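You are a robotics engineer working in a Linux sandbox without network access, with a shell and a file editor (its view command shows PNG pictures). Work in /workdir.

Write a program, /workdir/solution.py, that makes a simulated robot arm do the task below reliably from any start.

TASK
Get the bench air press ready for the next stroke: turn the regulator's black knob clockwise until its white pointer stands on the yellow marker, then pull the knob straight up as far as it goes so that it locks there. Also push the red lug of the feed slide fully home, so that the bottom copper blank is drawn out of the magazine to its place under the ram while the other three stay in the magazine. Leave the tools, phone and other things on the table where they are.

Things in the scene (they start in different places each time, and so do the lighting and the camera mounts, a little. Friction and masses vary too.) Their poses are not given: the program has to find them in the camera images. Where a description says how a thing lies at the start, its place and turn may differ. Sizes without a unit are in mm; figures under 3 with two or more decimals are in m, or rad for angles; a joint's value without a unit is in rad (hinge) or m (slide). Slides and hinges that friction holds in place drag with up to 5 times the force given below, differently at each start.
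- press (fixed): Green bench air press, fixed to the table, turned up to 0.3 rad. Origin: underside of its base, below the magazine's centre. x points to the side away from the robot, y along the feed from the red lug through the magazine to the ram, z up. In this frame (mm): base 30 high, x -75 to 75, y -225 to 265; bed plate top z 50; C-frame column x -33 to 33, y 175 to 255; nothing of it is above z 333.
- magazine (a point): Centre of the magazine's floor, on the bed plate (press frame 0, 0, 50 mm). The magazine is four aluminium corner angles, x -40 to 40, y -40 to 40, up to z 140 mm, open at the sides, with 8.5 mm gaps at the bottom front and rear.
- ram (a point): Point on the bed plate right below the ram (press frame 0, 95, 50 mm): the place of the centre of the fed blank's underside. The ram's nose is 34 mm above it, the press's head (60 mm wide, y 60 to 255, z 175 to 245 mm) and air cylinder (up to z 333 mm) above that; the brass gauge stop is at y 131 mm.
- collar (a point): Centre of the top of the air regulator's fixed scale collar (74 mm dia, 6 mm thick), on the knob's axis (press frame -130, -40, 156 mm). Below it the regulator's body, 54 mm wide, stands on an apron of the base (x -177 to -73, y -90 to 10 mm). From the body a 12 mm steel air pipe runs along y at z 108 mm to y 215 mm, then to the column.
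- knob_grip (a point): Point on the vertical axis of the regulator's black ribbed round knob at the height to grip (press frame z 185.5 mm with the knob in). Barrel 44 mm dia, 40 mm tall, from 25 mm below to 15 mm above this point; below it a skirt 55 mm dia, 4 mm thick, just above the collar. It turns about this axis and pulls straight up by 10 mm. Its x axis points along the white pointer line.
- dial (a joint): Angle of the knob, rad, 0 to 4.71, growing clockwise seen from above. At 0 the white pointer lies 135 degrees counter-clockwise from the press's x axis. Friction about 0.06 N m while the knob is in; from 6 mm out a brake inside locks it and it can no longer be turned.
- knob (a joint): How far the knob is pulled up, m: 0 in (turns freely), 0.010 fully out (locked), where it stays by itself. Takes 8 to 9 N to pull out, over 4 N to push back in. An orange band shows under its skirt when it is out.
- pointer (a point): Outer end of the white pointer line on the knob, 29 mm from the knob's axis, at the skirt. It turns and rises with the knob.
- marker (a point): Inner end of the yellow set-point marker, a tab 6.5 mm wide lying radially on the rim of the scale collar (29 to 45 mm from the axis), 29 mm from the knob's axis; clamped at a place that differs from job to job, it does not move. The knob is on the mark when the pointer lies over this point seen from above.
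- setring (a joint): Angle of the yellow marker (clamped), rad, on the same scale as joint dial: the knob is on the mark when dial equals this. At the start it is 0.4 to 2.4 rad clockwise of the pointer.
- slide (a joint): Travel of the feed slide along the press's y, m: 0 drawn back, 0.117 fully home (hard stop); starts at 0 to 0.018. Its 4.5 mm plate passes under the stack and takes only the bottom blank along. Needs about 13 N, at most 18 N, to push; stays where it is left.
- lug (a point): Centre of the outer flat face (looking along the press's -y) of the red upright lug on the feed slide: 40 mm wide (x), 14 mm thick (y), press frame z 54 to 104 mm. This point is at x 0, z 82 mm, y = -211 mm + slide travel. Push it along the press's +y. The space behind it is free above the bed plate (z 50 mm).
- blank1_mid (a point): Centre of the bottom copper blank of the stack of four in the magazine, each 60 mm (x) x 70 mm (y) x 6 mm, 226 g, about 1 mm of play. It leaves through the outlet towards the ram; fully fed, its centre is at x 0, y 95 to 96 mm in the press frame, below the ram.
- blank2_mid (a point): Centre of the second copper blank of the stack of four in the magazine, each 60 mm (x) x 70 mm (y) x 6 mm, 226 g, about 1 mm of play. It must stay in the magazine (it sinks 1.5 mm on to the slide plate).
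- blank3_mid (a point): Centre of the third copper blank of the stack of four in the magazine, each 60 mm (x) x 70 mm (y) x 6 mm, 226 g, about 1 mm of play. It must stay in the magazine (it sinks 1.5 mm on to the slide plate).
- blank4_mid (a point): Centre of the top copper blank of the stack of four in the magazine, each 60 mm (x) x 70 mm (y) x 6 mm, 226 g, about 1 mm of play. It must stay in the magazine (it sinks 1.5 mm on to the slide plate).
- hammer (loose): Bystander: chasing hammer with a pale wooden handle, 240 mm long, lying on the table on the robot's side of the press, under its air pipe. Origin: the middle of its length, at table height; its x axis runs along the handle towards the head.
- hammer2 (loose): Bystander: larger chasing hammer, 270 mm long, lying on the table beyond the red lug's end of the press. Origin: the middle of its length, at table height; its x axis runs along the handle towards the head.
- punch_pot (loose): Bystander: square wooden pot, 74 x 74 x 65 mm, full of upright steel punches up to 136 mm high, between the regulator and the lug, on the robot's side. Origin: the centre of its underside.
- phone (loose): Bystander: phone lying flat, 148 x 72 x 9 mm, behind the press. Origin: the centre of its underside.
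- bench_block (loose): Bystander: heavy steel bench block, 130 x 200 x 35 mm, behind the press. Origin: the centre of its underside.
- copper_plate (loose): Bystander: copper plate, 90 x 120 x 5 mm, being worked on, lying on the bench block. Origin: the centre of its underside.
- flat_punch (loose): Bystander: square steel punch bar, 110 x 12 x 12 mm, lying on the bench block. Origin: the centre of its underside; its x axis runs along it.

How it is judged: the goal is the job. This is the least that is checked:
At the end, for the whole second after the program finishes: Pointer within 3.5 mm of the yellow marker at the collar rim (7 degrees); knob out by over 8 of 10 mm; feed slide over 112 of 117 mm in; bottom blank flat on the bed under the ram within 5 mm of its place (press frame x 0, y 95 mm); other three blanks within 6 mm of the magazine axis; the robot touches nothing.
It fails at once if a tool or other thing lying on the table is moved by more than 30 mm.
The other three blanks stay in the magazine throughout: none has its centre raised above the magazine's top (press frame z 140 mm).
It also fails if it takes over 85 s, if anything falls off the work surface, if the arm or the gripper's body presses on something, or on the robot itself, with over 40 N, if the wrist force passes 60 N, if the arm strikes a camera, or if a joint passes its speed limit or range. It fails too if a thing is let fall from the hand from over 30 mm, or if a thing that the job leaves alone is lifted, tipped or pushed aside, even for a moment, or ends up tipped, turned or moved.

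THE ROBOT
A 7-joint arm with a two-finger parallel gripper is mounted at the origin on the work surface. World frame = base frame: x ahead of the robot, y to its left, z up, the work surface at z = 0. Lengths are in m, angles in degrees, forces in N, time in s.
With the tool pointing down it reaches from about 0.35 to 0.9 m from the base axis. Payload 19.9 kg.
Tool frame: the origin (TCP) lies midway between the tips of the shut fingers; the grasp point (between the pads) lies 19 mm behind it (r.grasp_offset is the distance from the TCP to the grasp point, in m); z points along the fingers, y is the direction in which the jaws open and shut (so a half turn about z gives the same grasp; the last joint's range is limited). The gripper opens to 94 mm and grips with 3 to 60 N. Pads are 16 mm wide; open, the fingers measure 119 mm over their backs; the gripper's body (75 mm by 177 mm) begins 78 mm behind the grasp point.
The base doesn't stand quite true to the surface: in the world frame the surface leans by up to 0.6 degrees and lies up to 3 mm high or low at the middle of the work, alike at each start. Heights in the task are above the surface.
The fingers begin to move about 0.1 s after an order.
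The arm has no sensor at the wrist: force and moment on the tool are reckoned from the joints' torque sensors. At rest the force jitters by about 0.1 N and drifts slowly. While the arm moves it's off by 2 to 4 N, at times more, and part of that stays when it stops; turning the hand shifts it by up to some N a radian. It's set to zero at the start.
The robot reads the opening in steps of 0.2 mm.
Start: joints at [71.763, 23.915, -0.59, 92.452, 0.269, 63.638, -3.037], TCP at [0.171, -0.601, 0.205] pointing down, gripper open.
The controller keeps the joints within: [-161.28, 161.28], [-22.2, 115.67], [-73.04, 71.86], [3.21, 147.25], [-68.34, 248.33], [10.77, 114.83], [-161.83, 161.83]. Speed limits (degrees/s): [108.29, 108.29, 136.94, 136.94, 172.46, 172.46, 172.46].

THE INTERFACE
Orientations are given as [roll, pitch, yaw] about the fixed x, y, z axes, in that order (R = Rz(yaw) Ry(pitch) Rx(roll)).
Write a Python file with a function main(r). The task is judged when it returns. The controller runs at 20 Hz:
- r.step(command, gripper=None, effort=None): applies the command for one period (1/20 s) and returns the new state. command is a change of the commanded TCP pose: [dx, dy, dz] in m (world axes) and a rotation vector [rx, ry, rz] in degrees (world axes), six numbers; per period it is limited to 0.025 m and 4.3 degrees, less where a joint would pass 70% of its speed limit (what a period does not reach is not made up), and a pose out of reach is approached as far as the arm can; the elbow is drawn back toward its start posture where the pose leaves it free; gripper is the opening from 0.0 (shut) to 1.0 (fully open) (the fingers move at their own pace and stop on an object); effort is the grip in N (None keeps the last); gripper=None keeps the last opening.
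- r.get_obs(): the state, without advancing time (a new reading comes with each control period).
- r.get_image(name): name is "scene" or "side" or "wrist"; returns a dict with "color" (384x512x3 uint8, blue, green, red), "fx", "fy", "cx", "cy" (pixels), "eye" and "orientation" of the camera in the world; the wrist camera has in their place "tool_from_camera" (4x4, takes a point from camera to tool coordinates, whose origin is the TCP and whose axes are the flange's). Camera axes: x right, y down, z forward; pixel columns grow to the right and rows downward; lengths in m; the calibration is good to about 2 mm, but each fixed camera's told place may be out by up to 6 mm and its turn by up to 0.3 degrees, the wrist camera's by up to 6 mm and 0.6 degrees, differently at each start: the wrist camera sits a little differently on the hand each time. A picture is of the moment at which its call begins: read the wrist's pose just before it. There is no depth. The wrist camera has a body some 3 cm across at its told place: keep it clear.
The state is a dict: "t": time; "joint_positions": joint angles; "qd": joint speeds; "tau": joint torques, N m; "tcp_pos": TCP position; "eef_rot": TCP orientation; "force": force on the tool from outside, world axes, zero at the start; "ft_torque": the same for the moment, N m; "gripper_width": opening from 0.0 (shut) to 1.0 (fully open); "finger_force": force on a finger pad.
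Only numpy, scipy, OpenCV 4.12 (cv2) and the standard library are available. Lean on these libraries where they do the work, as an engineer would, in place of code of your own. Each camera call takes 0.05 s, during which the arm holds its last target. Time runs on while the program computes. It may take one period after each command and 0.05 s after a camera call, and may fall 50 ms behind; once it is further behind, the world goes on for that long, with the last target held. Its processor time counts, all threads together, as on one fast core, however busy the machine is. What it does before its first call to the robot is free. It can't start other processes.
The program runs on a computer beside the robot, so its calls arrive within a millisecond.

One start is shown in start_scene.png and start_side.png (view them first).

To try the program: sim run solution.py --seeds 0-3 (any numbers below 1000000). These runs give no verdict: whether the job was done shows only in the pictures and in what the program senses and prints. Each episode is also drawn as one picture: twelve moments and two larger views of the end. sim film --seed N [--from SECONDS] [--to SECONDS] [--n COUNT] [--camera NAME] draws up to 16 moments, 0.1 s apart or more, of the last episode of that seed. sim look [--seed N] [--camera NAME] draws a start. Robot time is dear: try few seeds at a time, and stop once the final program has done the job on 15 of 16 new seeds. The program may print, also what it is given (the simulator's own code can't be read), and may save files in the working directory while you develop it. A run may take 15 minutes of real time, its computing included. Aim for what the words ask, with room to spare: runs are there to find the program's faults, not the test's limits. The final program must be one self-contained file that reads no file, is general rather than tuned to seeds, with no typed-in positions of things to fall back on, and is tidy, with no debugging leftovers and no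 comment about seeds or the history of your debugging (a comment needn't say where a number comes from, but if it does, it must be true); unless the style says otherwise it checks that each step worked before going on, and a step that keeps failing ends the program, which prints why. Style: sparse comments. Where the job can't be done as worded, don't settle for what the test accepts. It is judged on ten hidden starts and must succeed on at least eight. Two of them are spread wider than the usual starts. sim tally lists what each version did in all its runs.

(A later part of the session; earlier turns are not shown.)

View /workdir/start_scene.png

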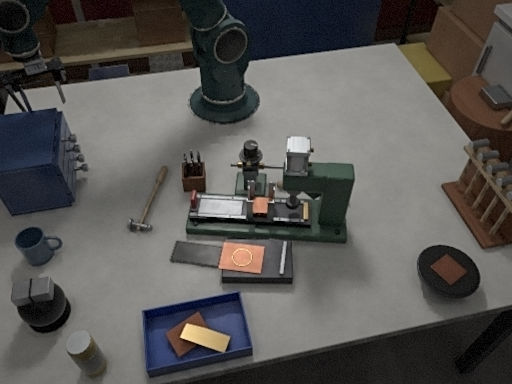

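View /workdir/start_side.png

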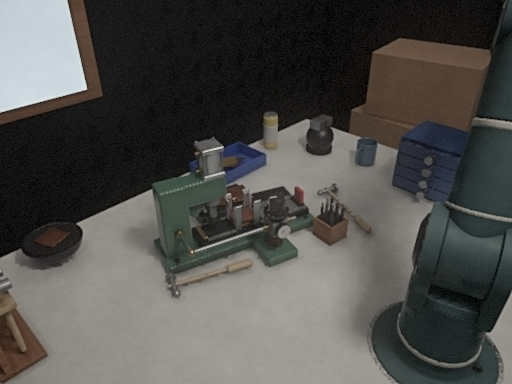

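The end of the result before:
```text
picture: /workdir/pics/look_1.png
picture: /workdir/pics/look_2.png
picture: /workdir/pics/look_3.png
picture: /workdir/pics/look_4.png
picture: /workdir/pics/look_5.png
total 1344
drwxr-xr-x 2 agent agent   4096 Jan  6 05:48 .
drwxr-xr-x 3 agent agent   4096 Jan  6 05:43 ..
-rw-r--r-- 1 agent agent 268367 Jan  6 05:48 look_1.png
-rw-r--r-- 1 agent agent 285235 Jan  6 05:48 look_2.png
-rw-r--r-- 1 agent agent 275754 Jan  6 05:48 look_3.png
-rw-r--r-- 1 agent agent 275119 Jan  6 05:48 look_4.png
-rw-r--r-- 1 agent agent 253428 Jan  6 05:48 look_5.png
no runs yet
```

```bash
cd /workdir; python3 -c "
import cv2,numpy as np
I=[cv2.imread(f'pics/look_{i}.png') for i in range(1,6)]
print([i.shape for i in I])
I.append(I[0]*0)
cv2.imwrite('m.png',np.vstack([np.hstack(I[:3]),np.hstack(I[3:])]))"
```

View /workdir/m.png

```text
[(384, 512, 3), (384, 512, 3), (384, 512, 3), (384, 512, 3), (384, 512, 3)]
```

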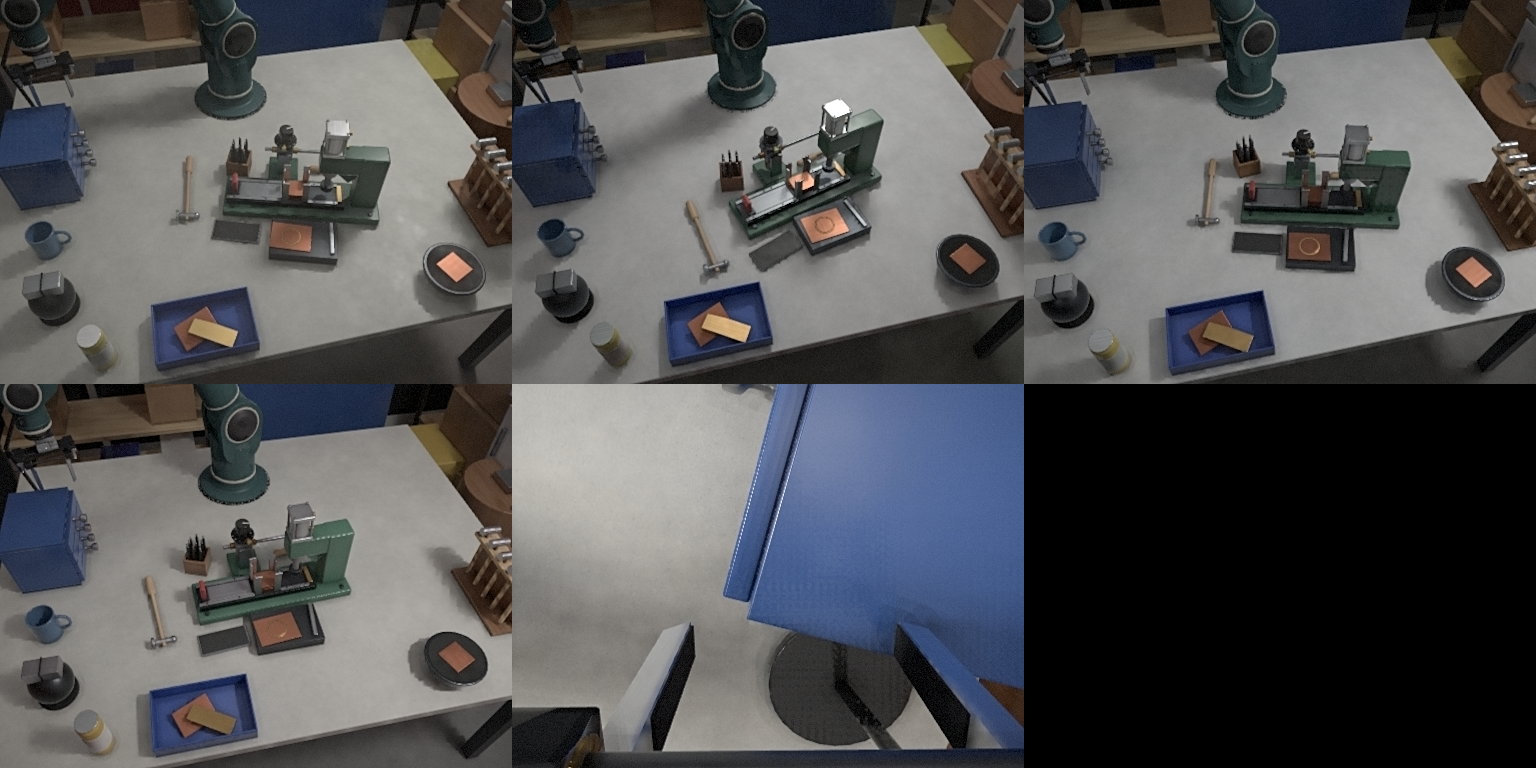

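```bash
cd /workdir; mkdir -p d; cat > p0.py <<'E'
import numpy as np,pickle,time
def main(r):
    o=r.get_obs(); D={n:r.get_image(n) for n in('scene','side','wrist')}
    np.set_printoptions(precision=4,suppress=True)
    print(o,r.grasp_offset)
    for n in D: print(n,{k:v for k,v in D[n].items() if k!='color'})
    D['obs']=o
    pickle.dump(D,open('d/start_%d.pkl'%int(D['scene']['color'].sum()),'wb'))
E
sim run p0.py --seeds 0-1; ls d
```

```text
seed 0: ran (1.45 s)
  peaks (forces smoothed over 0.04 s; joint_speed as a share of its limit): {'wrist_N': 0.04, 'joint_speed': 0.0}
  printed:
    {'t': 0.0, 'joint_positions': array([71.7628, 23.9476, -0.5907, 92.4852,  0.2693, 63.6383, -3.0366]), 'qd': array([-0.0523, -0.019 , -0.0409, -0.0026,  0.0223,  0.072 ,  0.0117]), 'tau': array([  0.3181, -84.4901,   0.8701, -42.8288,  -0.0332,  -0.0193,
             0.0284]), 'tcp_pos': array([ 0.1707, -0.6008,  0.2048]), 'eef_rot': array([-179.9305,    0.0051,   15.8604]), 'force': array([0., 0., 0.]), 'ft_torque': array([-0.0027, -0.0017, -0.004 ]), 'finger_force': 0.0, 'gripper_width': 0.9987551867219916} 0.0188
    scene {'fx': 453.4421467889352, 'fy': 453.4421467889352, 'cx': 253.23577862462957, 'cy': 191.14029728966497, 'eye': array([ 1.4497, -0.236 ,  1.1585]), 'orientation': array([-140.0076,   -0.9394,   77.8068])}
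    side {'fx': 429.736591246488, 'fy': 429.736591246488, 'cx': 250.13077486250535, 'cy': 194.05623836852337, 'eye': array([-0.1711,  0.7314,  0.8484]), 'orientation': array([-123.5857,    0.8217, -134.8554])}
    wrist {'fx': 411.5600909738436, 'fy': 411.5600909738436, 'cx': 257.34025158036485, 'cy': 188.87633672923022, 'tool_from_camera': array([[-0.001 , -0.9615, -0.2748,  0.08  ],
           [ 1.    , -0.0017,  0.0021, -0.0112],
           [-0.0025, -0.2748,  0.9615, -0.1799],
           [ 0.    ,  0.    ,  0.    ,  1.    ]])}
seed 1: ran (1.45 s)
  peaks (forces smoothed over 0.04 s; joint_speed as a share of its limit): {'wrist_N': 0.04, 'joint_speed': 0.0}
  printed:
    {'t': 0.0, 'joint_positions': array([71.7628, 23.9477, -0.5908, 92.4852,  0.2694, 63.6385, -3.0367]), 'qd': array([-0.0448,  0.0001,  0.0571,  0.0418,  0.0287,  0.033 ,  0.0264]), 'tau': array([  0.3223, -84.4587,   0.8852, -42.7914,  -0.0052,  -0.0072,
             0.0279]), 'tcp_pos': array([ 0.1707, -0.6008,  0.2048]), 'eef_rot': array([-179.9303,    0.0051,   15.8603]), 'force': array([0., 0., 0.]), 'ft_torque': array([ 0.004 , -0.0091,  0.0027]), 'finger_force': 0.0, 'gripper_width': 0.9987551867219916} 0.0188
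    scene {'fx': 453.4421467889352, 'fy': 453.4421467889352, 'cx': 253.23577862462957, 'cy': 191.14029728966497, 'eye': array([ 1.4339, -0.2153,  1.1591]), 'orientation': array([-141.8337,    0.078 ,   77.5591])}
    side {'fx': 429.736591246488, 'fy': 429.736591246488, 'cx': 250.13077486250535, 'cy': 194.05623836852337, 'eye': array([-0.1546,  0.7289,  0.8442]), 'orientation': array([-123.5382,    0.62  , -135.7233])}
    wrist {'fx': 411.5600909738436, 'fy': 411.5600909738436, 'cx': 257.34025158036485, 'cy': 188.87633672923022, 'tool_from_camera': array([[-0.001 , -0.9615, -0.2748,  0.08  ],
           [ 1.    , -0.0017,  0.0021, -0.0112],
           [-0.0025, -0.2748,  0.9615, -0.1799],
           [ 0.    ,  0.    ,  0.    ,  1.    ]])}
2 run
start_56127863.pkl
start_56743606.pkl
```

```bash
cd /workdir; cat > v.py <<'E'
import cv2,numpy as np,pickle,glob
rows=[]
for f in sorted(glob.glob('d/start*')):
    D=pickle.load(open(f,'rb'))
    a=D['scene']['color'][80:260,180:420]; b=D['side']['color'][110:290,120:360]
    rows.append(cv2.resize(np.hstack([a,b]),None,fx=3.5,fy=3.5,interpolation=cv2.INTER_CUBIC))
cv2.imwrite('m.png',np.vstack(rows))
E
python3 v.py
```

View /workdir/m.png

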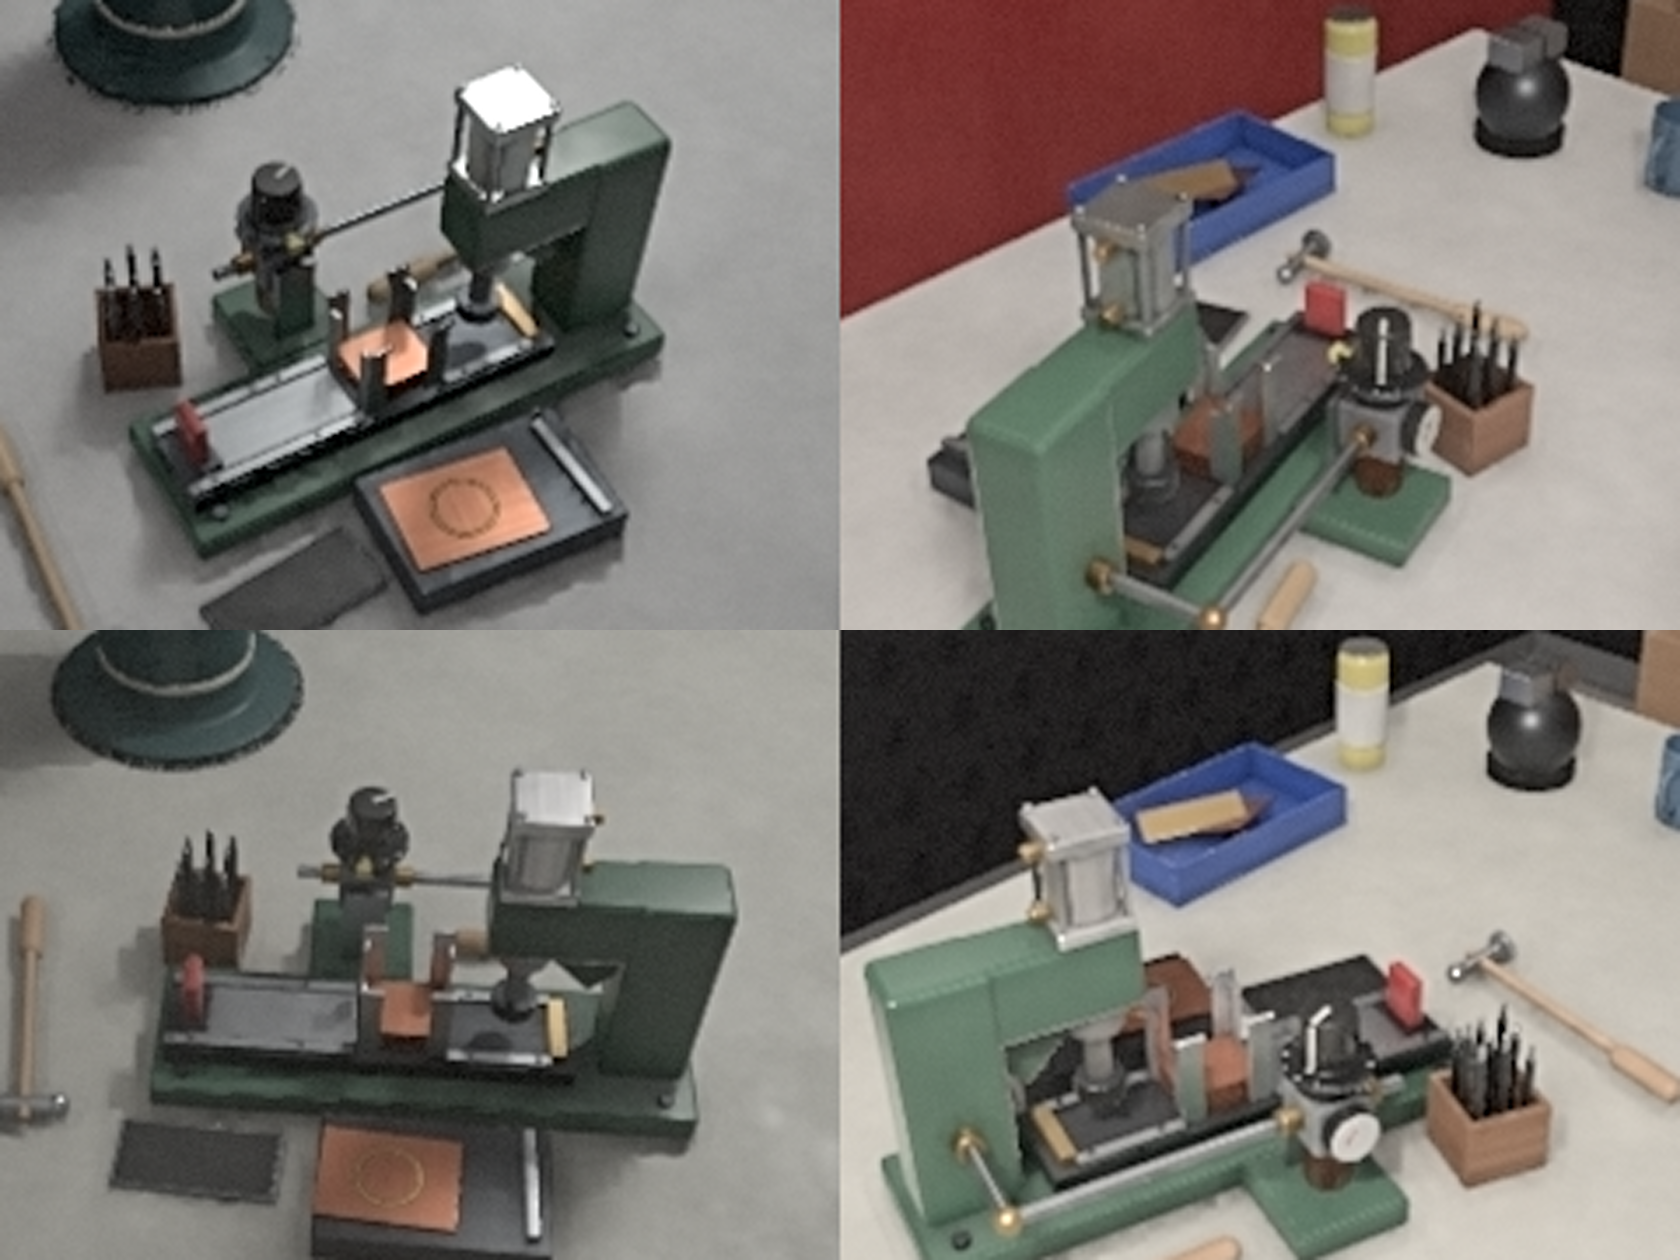

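```bash
cd /workdir; cat > lib.py <<'E'
import cv2
import numpy as np
from scipy import ndimage, optimize
from scipy.spatial.transform import Rotation


def euler(angles):
    return Rotation.from_euler("xyz", angles, degrees=True)


class View:
    """A picture and the pose of the camera that took it."""

    def __init__(self, image, obs):
        self.color = image["color"]
        self.focal = np.array([image["fx"], image["fy"]])
        self.centre = np.array([image["cx"], image["cy"]])
        if "tool_from_camera" in image:
            mount = np.asarray(image["tool_from_camera"])
            self.tool = euler(obs["eef_rot"]).as_matrix()
            self.rot = self.tool @ mount[:3, :3]
            self.eye = obs["tcp_pos"] + self.tool @ mount[:3, 3]
        else:
            self.rot = euler(image["orientation"]).as_matrix()
            self.eye = np.asarray(image["eye"])

    def project(self, points):
        p = (points - self.eye) @ self.rot
        return p[..., :2] / p[..., 2:] * self.focal + self.centre

    def at_height(self, pixels, z):
        xy = (np.asarray(pixels) - self.centre) / self.focal
        rays = np.concatenate([xy, np.ones_like(xy[..., :1])], -1) @ self.rot.T
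        return self.eye + rays * (z - self.eye[2]) / rays[..., 2:]


def to_world(pose, points):
    c, s = np.cos(pose[2]), np.sin(pose[2])
    return np.asarray(points) @ np.array([[c, s, 0], [-s, c, 0], [0, 0, 1]]) + [pose[0], pose[1], 0]


def box(xs, ys, zs):
    return np.array([[x, y, z] for x in xs for y in ys for z in zs]) / 1000


SILHOUETTE = [
    (box((-75, 75), (-225, 265), (0, 30)), 1),
    (box((-177, -73), (-90, 10), (0, 20)), 1),
    (box((-45, 45), (-215, 145), (30, 55)), 0),
    (box((-40, 40), (-40, 40), (50, 110)), 0),
    (box((-157, -103), (-67, -13), (70, 156)), 0),
    (box((-33, 33), (175, 255), (30, 245)), 1),
    (box((-30, 30), (60, 255), (175, 245)), 1),
    (box((-30, 30), (65, 125), (245, 333)), 0),
]


def green_mask(color):
    hsv = cv2.cvtColor(cv2.GaussianBlur(color, (0, 0), 1), cv2.COLOR_BGR2HSV)
    return cv2.inRange(hsv, (50, 45, 15), (80, 255, 255)) > 0


def silhouette_overlap(pose, view, green):
    drawn = np.zeros(green.shape, np.uint8)
    for corners, is_green in SILHOUETTE:
        pixels = np.round(view.project(to_world(pose, corners)) * 16).astype(np.int32)
        cv2.fillConvexPoly(drawn, cv2.convexHull(pixels), is_green, shift=4)
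    return np.count_nonzero(drawn & green) / max(np.count_nonzero(drawn | green), 1)


def fit_press(views):
    greens, centres = [], []
    for view in views:
        rows, cols = np.nonzero(green_mask(view.color))
        spots = view.at_height(np.c_[cols, rows], 0.1)
        near = (np.hypot(*spots.T[:2]) > 0.3) & (np.hypot(*spots.T[:2]) < 1.2) & (spots[:, 0] > 0.2)
        green = np.zeros(view.color.shape[:2], np.uint8)
        green[rows[near], cols[near]] = 1
        greens.append(green)
        centres.append(np.median(spots[near], 0))
    x, y, _ = np.mean(centres, 0)

    def cost(pose):
        return -np.mean([silhouette_overlap(pose, v, g) for v, g in zip(views, greens)])

    fits = []
    for yaw in (-0.3, 0, 0.3):
        start = np.array([x + 0.15 * np.sin(yaw), y - 0.15 * np.cos(yaw), yaw])
        simplex = start + np.vstack([np.zeros(3), np.diag([0.04, 0.04, 0.15])])
        fits.append(optimize.minimize(cost, start, method="Nelder-Mead",
                                      options={"initial_simplex": simplex, "xatol": 1e-3, "fatol": 1e-3}))
    best = min(fits, key=lambda fit: fit.fun)
    return best.x, -best.fun, greens, fits
E
cat > v.py <<'E'
from lib import *
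import pickle,glob,time
rows=[]
for f in sorted(glob.glob('d/start*')):
    D=pickle.load(open(f,'rb'))
    V=[View(D[n],None) for n in('scene','side')]
    t=time.time();p,s,G,F=fit_press(V);print(p,s,time.time()-t,[(f.x.round(3),round(f.fun,3)) for f in F])
    o=[]
    for v,g in zip(V,G):
        im=v.color.copy(); im[g>0]=(0,200,0)
        for c,_ in SILHOUETTE: cv2.polylines(im,[cv2.convexHull(v.project(to_world(p,c)).round().astype(np.int32))],True,(255,0,255))
        o.append(im)
    rows.append(np.hstack(o))
cv2.imwrite('m.png',cv2.resize(np.vstack(rows),None,fx=1.6,fy=1.6))
E
python3 v.py
```

View /workdir/m.png

```text
[0.58463297 0.0836057  0.24185672] 0.33854420093496124 0.11244678497314453 [(array([0.585, 0.084, 0.242]), np.float64(-0.339)), (array([0.586, 0.079, 0.249]), np.float64(-0.337)), (array([0.586, 0.083, 0.25 ]), np.float64(-0.338))]
[ 0.54138507  0.14204773 -0.83581712] 0.12407656759809393 0.09627246856689453 [(array([ 0.541,  0.142, -0.836]), np.float64(-0.124)), (array([ 0.721, -0.03 , -0.33 ]), np.float64(-0.058)), (array([0.712, 0.007, 0.023]), np.float64(-0.064))]
```

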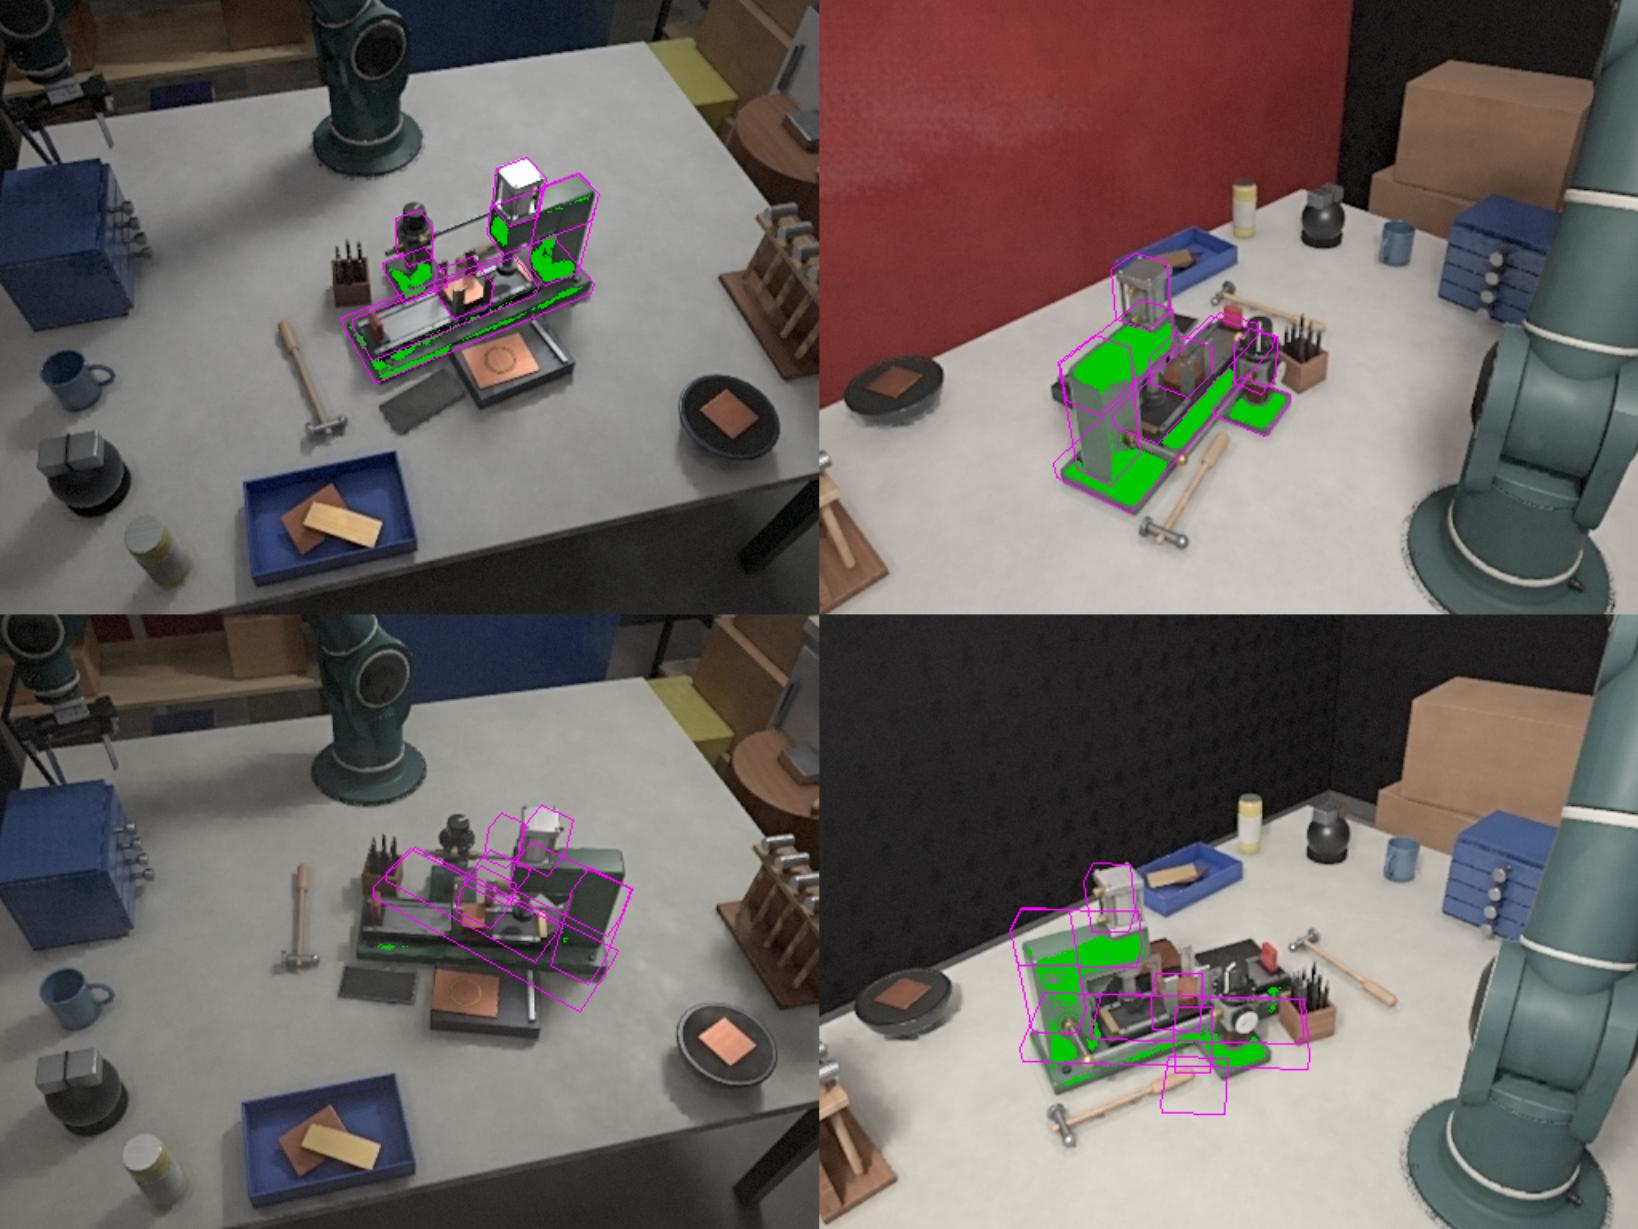

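```bash
cd /workdir; python3 - <<'E'
s=open('lib.py').read()
a=s.index('def green_mask');b=s.index('def silhouette_overlap')
s=s[:a]+'''def balanced(color):
    """The picture as floats, with the tint of the light on the grey table taken out."""
    color = color.astype(np.float32)
    pixels = color[::4, ::4].reshape(-1, 3)
    grey = pixels[(np.ptp(pixels, axis=1) < 0.25 * pixels.max(1)) & (pixels.min(1) > 50)]
    tint = np.median(grey / grey.mean(1, keepdims=True), 0)
    return color / tint


def green_mask(color):
    b, g, r = cv2.split(cv2.GaussianBlur(balanced(color), (0, 0), 1))
    return (g - r > 2 + 0.05 * g) & (g - b > 0.45 * (g - r))


'''+s[b:]
open('lib.py','w').write(s)
E
python3 v.py
```

View /workdir/m.png

```text
[0.58028766 0.08725844 0.27986367] 0.7786409708641615 0.11522817611694336 [(array([0.58 , 0.087, 0.288]), np.float64(-0.777)), (array([0.58 , 0.088, 0.278]), np.float64(-0.778)), (array([0.58 , 0.087, 0.28 ]), np.float64(-0.779))]
[ 0.56877169  0.10603196 -0.29894597] 0.6081929401259507 0.11655735969543457 [(array([ 0.569,  0.106, -0.299]), np.float64(-0.608)), (array([ 0.568,  0.107, -0.295]), np.float64(-0.607)), (array([ 0.568,  0.106, -0.297]), np.float64(-0.608))]
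```

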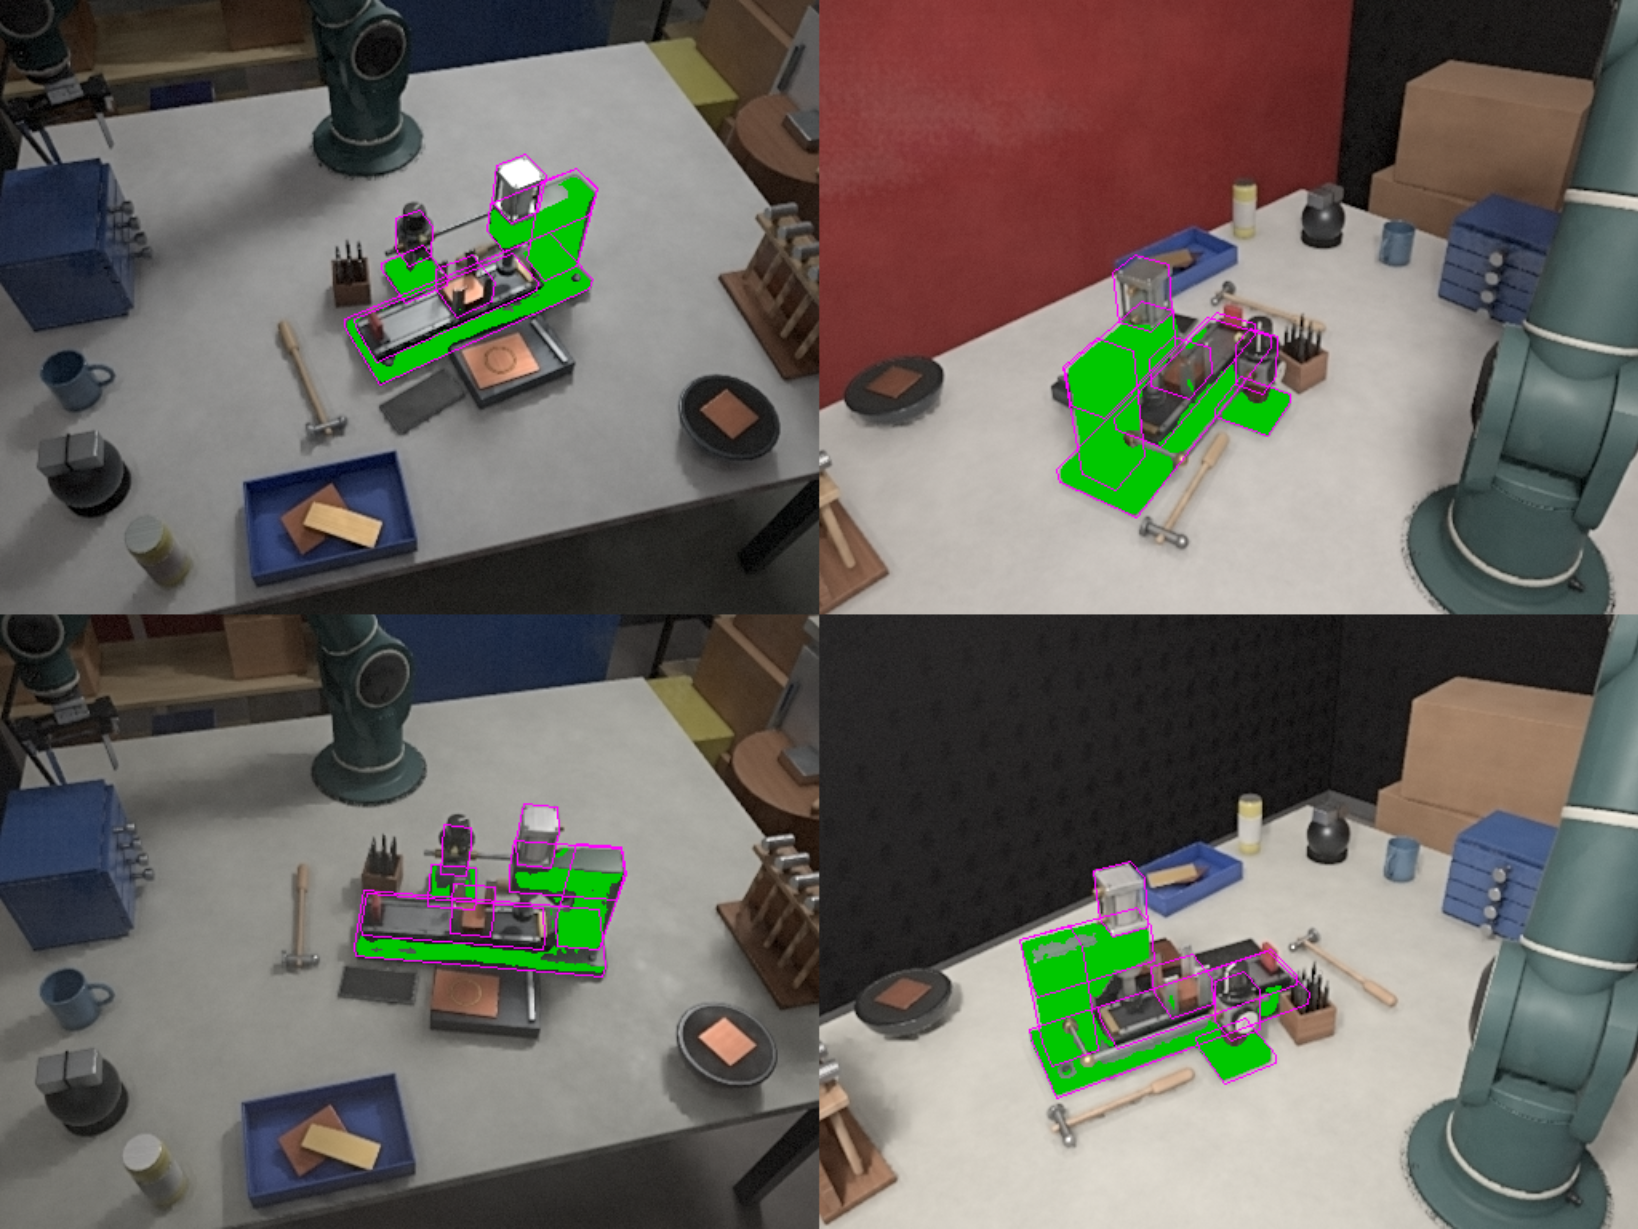

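```bash
cd /workdir; cat > arm.py <<'E'


class Arm:
    """Smooth moves with the tool pointing down; pose = x, y, z in m and yaw in degrees."""

    def __init__(self, r):
        self.r = r
        self.obs = r.get_obs()
        self.target = self.pose()

    def pose(self):
        return np.r_[self.obs["tcp_pos"], (self.obs["eef_rot"][2] + 90) % 360 - 90]

    def step(self, change=(0, 0, 0, 0), **grip):
        self.target = self.target + change
        self.obs = self.r.step([*change[:3], 0, 0, change[3]], **grip)

    def wait(self, seconds, **grip):
        for _ in range(round(seconds / DT)):
            self.step(**grip)

    def path(self, change, speed, turn_speed):
        seconds = max(np.linalg.norm(change[:3]) / speed, abs(change[3]) / turn_speed) + 0.3
        share = (1 - np.cos(np.linspace(0, np.pi, int(seconds / DT) + 2))) / 2
        return np.diff(share)[:, None] * change

    def move(self, position, yaw, speed=0.2):
        goal = np.r_[position, yaw]
        for _ in range(3):
            for change in self.path(goal - self.pose(), speed, 50):
                self.step(change)
            self.wait(0.25)
            miss = goal - self.pose()
            print('move', round(self.obs['t'],2), goal, miss*[1000,1000,1000,1], self.obs['eef_rot'], self.obs['joint_positions'].round(), self.obs['force'])
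            if np.linalg.norm(miss[:3]) < 0.0015 and abs(miss[3]) < 1:
                return

    def look(self, name="wrist"):
        self.obs = self.r.get_obs()
        image = self.r.get_image(name)
        LOG.append((name, image, self.obs))
        return View(image, self.obs)
DT=0.05
LOG=[]
E
cat lib.py arm.py > p1.py; cat >> p1.py <<'E'
import pickle
def main(r):
    np.set_printoptions(precision=3,suppress=True,linewidth=200)
    a=Arm(r)
    p=fit_press([a.look('scene'),a.look('side')])[0]
    s=a.pose(); a.move([s[0],s[1],0.42],s[3])
    k=to_world(p,[-.13,-.04,0]); Y=np.degrees(p[2])
    a.move(to_world(p,[-.03,-.2,.42]),Y,.3); a.look()
    a.move(to_world(p,[-.03,-.2,.25]),Y); a.look()
    a.move(to_world(p,[-.21,-.04,.25]),Y); a.look()
    for y in (0,90,180):
        a.move(k+[0,0,.235],Y+y); a.look()
    a.wait(1.5,gripper=0); a.look(); a.look('side');a.look('scene')
    pickle.dump((p,LOG),open('d/p1_%d.pkl'%(p[0]*1e4),'wb'))
E
sim run p1.py --seeds 0-2; cat > v.py <<'E'
from lib import *
import pickle,glob
rows=[]
for f in sorted(glob.glob('d/p1*')):
    p,L=pickle.load(open(f,'rb'))
    rows.append(np.hstack([L[i][1]['color'] for i in (3,4,5,7)]))
rows.append(np.hstack([L[i][1]['color'] for i in (2,8,9,10)]))
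cv2.imwrite('m.png',np.vstack(rows))
E
python3 v.py
```

View /workdir/m.png

```text
seed 0: ran (16.65 s, 0.05 s of it while the program computed)
  peaks (forces smoothed over 0.04 s; joint_speed as a share of its limit): {'wrist_N': 2.23, 'joint_speed': 0.4}
  printed:
    move 1.8 [ 0.171 -0.601  0.42  15.86 ] [-0.049  0.155  0.219  0.   ] [-179.927    0.005   15.86 ] [71. 18. -0. 74.  0. 88. -3.] [ 0.526  1.204 -1.176]
    move 4.4 [  0.481  -0.076   0.42  -17.128] [ 0.216  0.739 -0.844  0.045] [179.995  -0.004 -17.174] [  25.    3.  -20.   92.    1.   86. -103.] [ 1.899 -0.225 -1.026]
    move 5.9 [  0.481  -0.076   0.25  -17.128] [-0.585 -0.527 -0.555 -0.044] [-179.987   -0.055  -17.085] [  17.    8.  -13.  108.    2.   65. -104.] [ 2.084 -1.027 -0.898]
    move 7.75 [  0.356   0.13    0.25  -17.128] [0.114 0.357 0.671 0.043] [-179.999    0.012  -17.172] [  -6.   -5.  -17.  121.   -2.   64. -130.] [ 3.592 -1.402 -1.771]
    move 8.8 [  0.433   0.106   0.235 -17.128] [ 0.524 -0.605 -0.241 -0.07 ] [-179.989   -0.009  -17.058] [  -8.    4.  -10.  114.    1.   62. -126.] [ 2.241 -1.167 -0.479]
    move 11.2 [ 0.433  0.106  0.235 72.872] [-0.311  0.203  0.152  0.051] [-179.997    0.001   72.821] [-10.   4.  -8. 114.   1.  62. -35.] [-5.86  -0.722  0.119]
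    move 13.65 [  0.433   0.106   0.235 162.872] [-0.012  0.005  0.019  0.   ] [-179.995    0.002  162.871] [-12.   4.  -6. 114.   0.  62.  55.] [-6.209 -9.469 -0.38 ]
seed 1: ran (16.8 s, 0.05 s of it while the program computed)
  peaks (forces smoothed over 0.04 s; joint_speed as a share of its limit): {'wrist_N': 2.37, 'joint_speed': 0.39}
  printed:
    move 1.8 [ 0.171 -0.601  0.42  15.86 ] [-0.048  0.156  0.22   0.   ] [-179.927    0.006   15.86 ] [71. 18. -0. 74.  0. 88. -3.] [0.366 0.226 0.834]
    move 4.55 [ 0.607 -0.113  0.42  16.035] [ 0.275  0.864 -0.971  0.058] [179.986  -0.002  15.977] [ 18.  18. -14.  74.   4.  89. -70.] [-0.589  0.845 -1.5  ]
    move 6.05 [ 0.607 -0.113  0.25  16.035] [-0.662 -0.652 -0.569 -0.057] [179.977  -0.057  16.092] [ 14.  21.  -9.  90.   3.  69. -69.] [-1.015  0.9    0.625]
    move 7.9 [ 0.39  -0.009  0.25  16.035] [-0.007  0.14   0.829  0.017] [-179.988    0.011   16.018] [  6.  -4.  -9. 120.  -1.  64. -76.] [0.507 0.951 0.654]
    move 8.95 [ 0.466  0.013  0.235 16.035] [ 0.644 -0.003 -0.262 -0.004] [179.997  -0.008  16.039] [  2.   6.  -8. 112.   1.  62. -80.] [-0.559  1.253  0.457]
    move 11.35 [  0.466   0.013   0.235 106.035] [-0.292 -0.171  0.153  0.013] [-179.998    0.003  106.022] [  2.   6.  -8. 112.   1.  62.  10.] [ 2.497  6.089 -0.498]
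    move 13.8 [  0.466   0.013   0.235 196.035] [-0.011 -0.009  0.023 -0.001] [-179.995    0.002 -163.964] [  2.   6.  -8. 112.   1.  62. 100.] [-3.315  7.12   1.031]
seed 2: ran (16.7 s, 0.05 s of it while the program computed)
  peaks (forces smoothed over 0.04 s; joint_speed as a share of its limit): {'wrist_N': 2.26, 'joint_speed': 0.39}
  printed:
    move 1.8 [ 0.171 -0.601  0.42  15.86 ] [-0.049  0.156  0.219  0.   ] [-179.927    0.005   15.86 ] [71. 18. -0. 74.  0. 88. -3.] [ 0.171 -1.217 -0.629]
    move 4.45 [  0.505  -0.082   0.42  -15.307] [ 0.225  0.737 -0.867  0.045] [179.994  -0.006 -15.352] [  23.    6.  -19.   89.    2.   86. -101.] [ 1.323 -1.631  1.363]
    move 5.95 [  0.505  -0.082   0.25  -15.307] [-0.593 -0.526 -0.552 -0.044] [-179.989   -0.056  -15.263] [  16.   10.  -12.  105.    2.   65. -102.] [-1.134 -1.071  1.095]
    move 7.8 [  0.374   0.12    0.25  -15.307] [0.1   0.365 0.693 0.044] [-179.999    0.011  -15.35 ] [  -6.   -3.  -16.  119.   -1.   64. -126.] [-0.908 -0.787 -0.914]
    move 8.85 [  0.451   0.099   0.235 -15.307] [ 0.538 -0.603 -0.254 -0.068] [-179.989   -0.009  -15.239] [  -7.    5.  -10.  112.    1.   62. -123.] [ 0.002 -2.206 -0.866]
    move 11.25 [ 0.451  0.099  0.235 74.693] [-0.311  0.193  0.161  0.049] [-179.998    0.001   74.644] [ -8.   6.  -8. 112.   1.  62. -32.] [ 0.554 -0.244 -0.695]
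    move 13.7 [  0.451   0.099   0.235 164.693] [-0.012  0.004  0.022  0.   ] [-179.995    0.002  164.693] [ -9.   5.  -8. 112.   1.  62.  58.] [-2.487  0.287  0.136]
seed 0 drawn, picture: /workdir/pics/film_5_0.png
seed 1 drawn, picture: /workdir/pics/film_5_1.png
seed 2 drawn, picture: /workdir/pics/film_5_2.png
3 run
```

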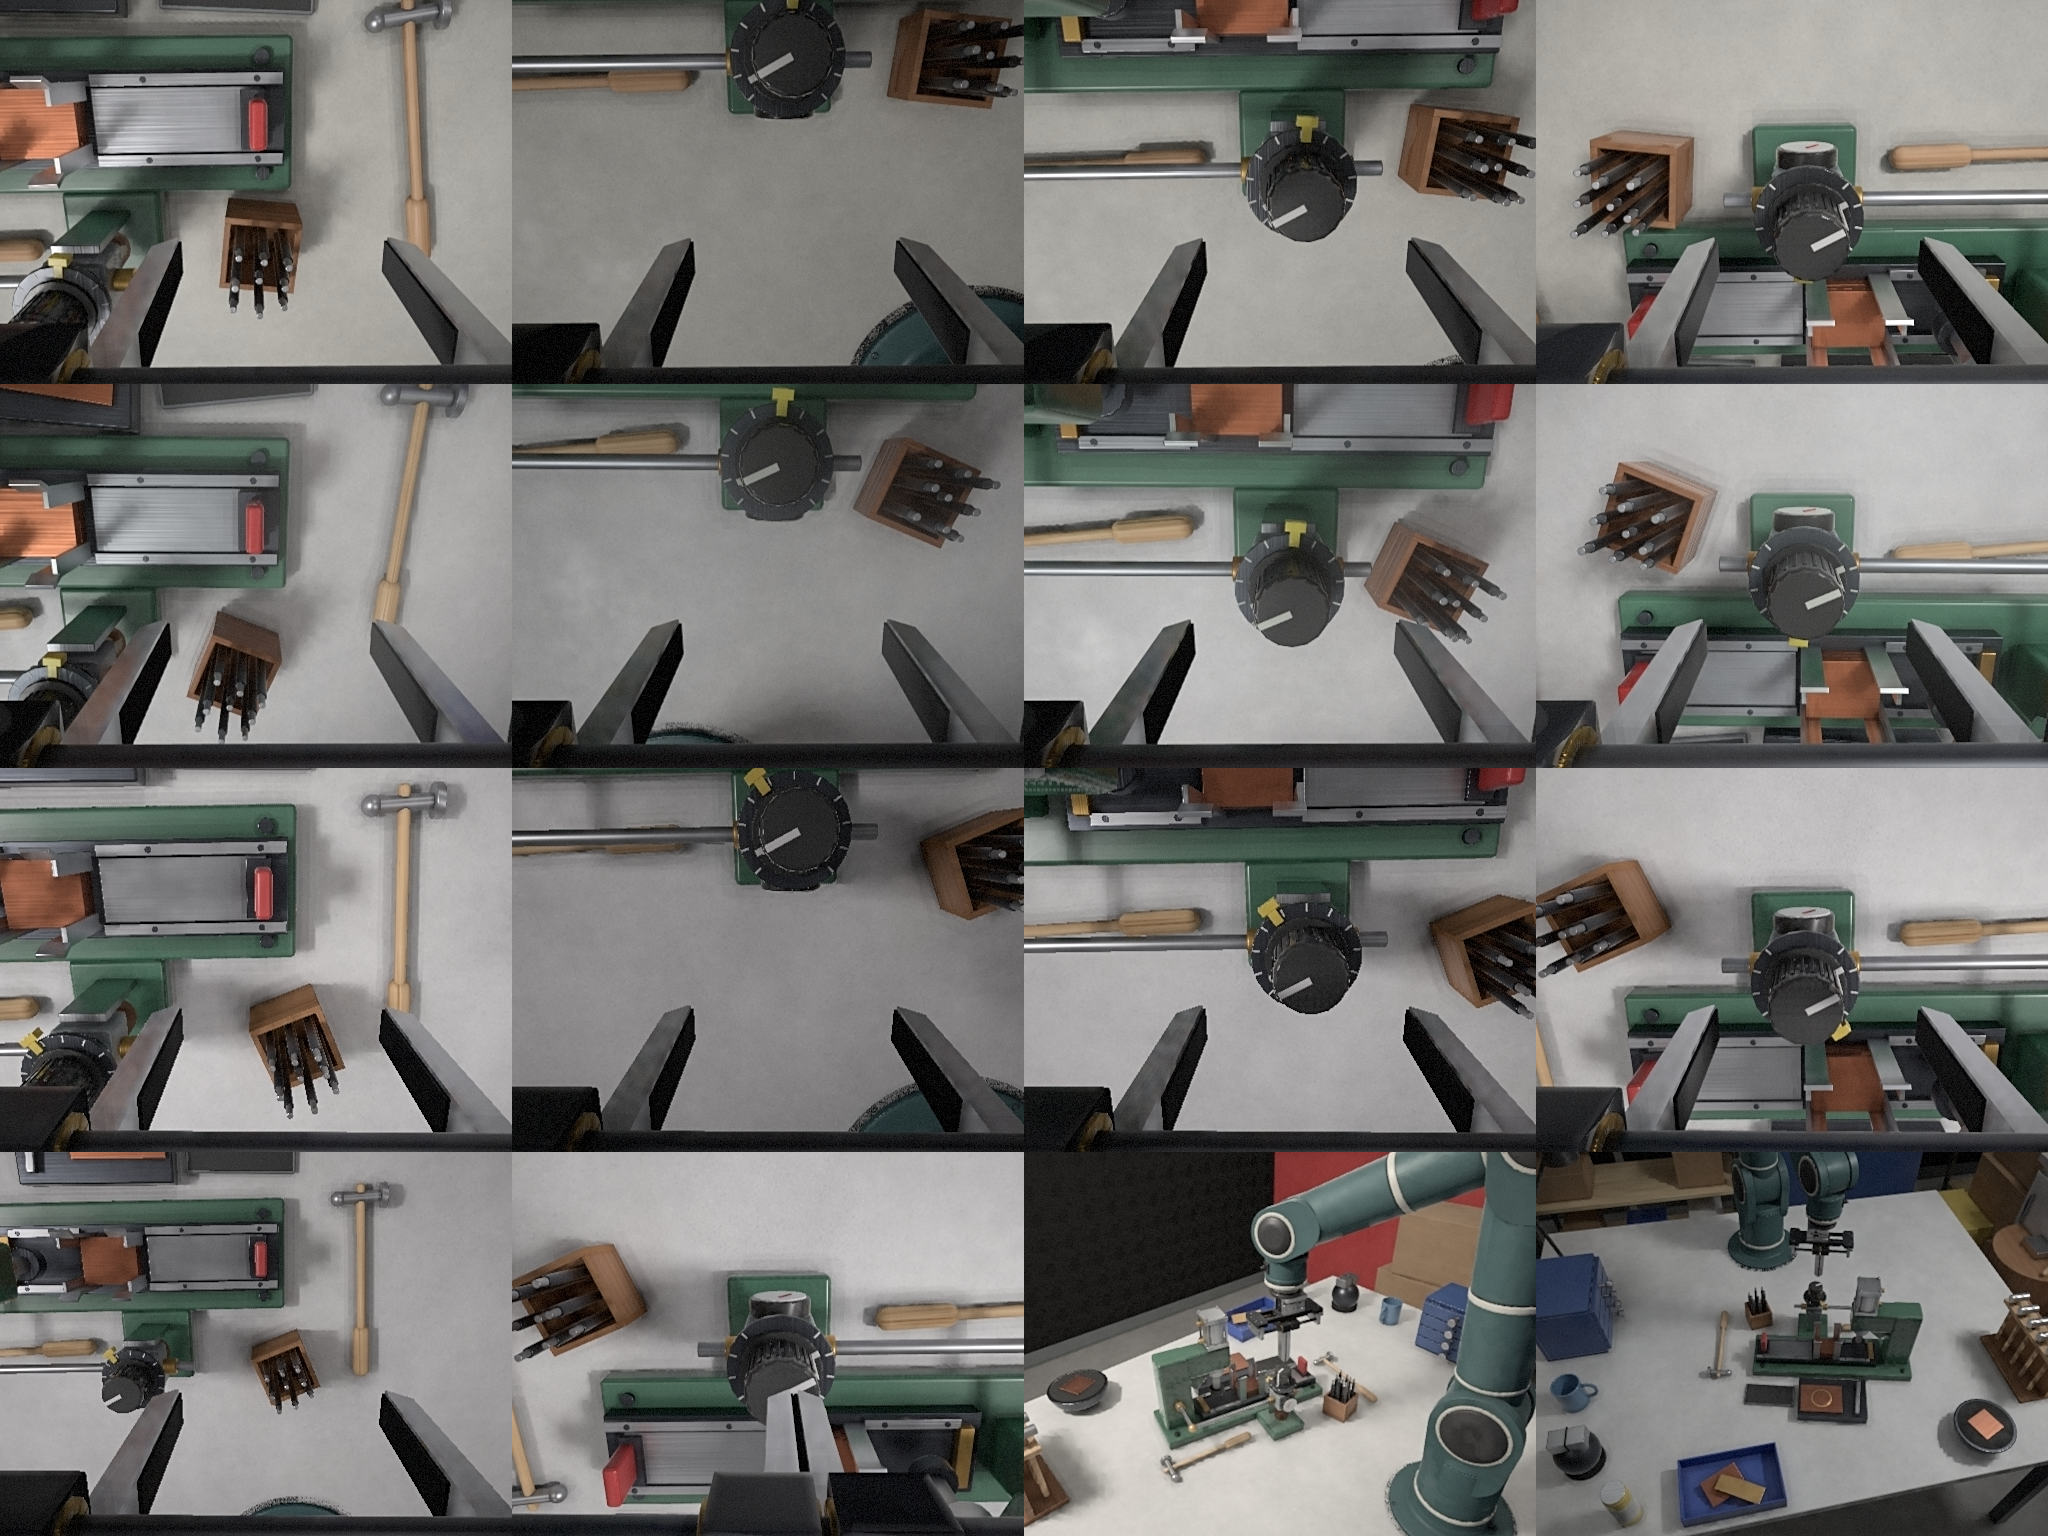

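```bash
cd /workdir; cat > v.py <<'E'
from lib import *
import pickle,glob
rows=[]
def rect(v,c,z,h=.055,res=.00033):
    a=np.arange(-h,h,res); X,Y=np.meshgrid(c[0]+a,c[1]-a)
    px=v.project(np.dstack([X,Y,X*0+z])).astype(np.float32)
    return cv2.remap(v.color,px,None,cv2.INTER_CUBIC)
for f in sorted(glob.glob('d/p1*')):
    p,L=pickle.load(open(f,'rb')); k=to_world(p,[-.13,-.04,0])
    rows.append(np.hstack([rect(View(*L[i][1:]),k,z) for i,z in ((4,.2005),(5,.2005),(6,.2005),(7,.2005),(5,.157),(6,.157))]))
cv2.imwrite('m.png',(255*(np.vstack(rows)/255)**.7).astype(np.uint8))
E
python3 v.py
```

View /workdir/m.png

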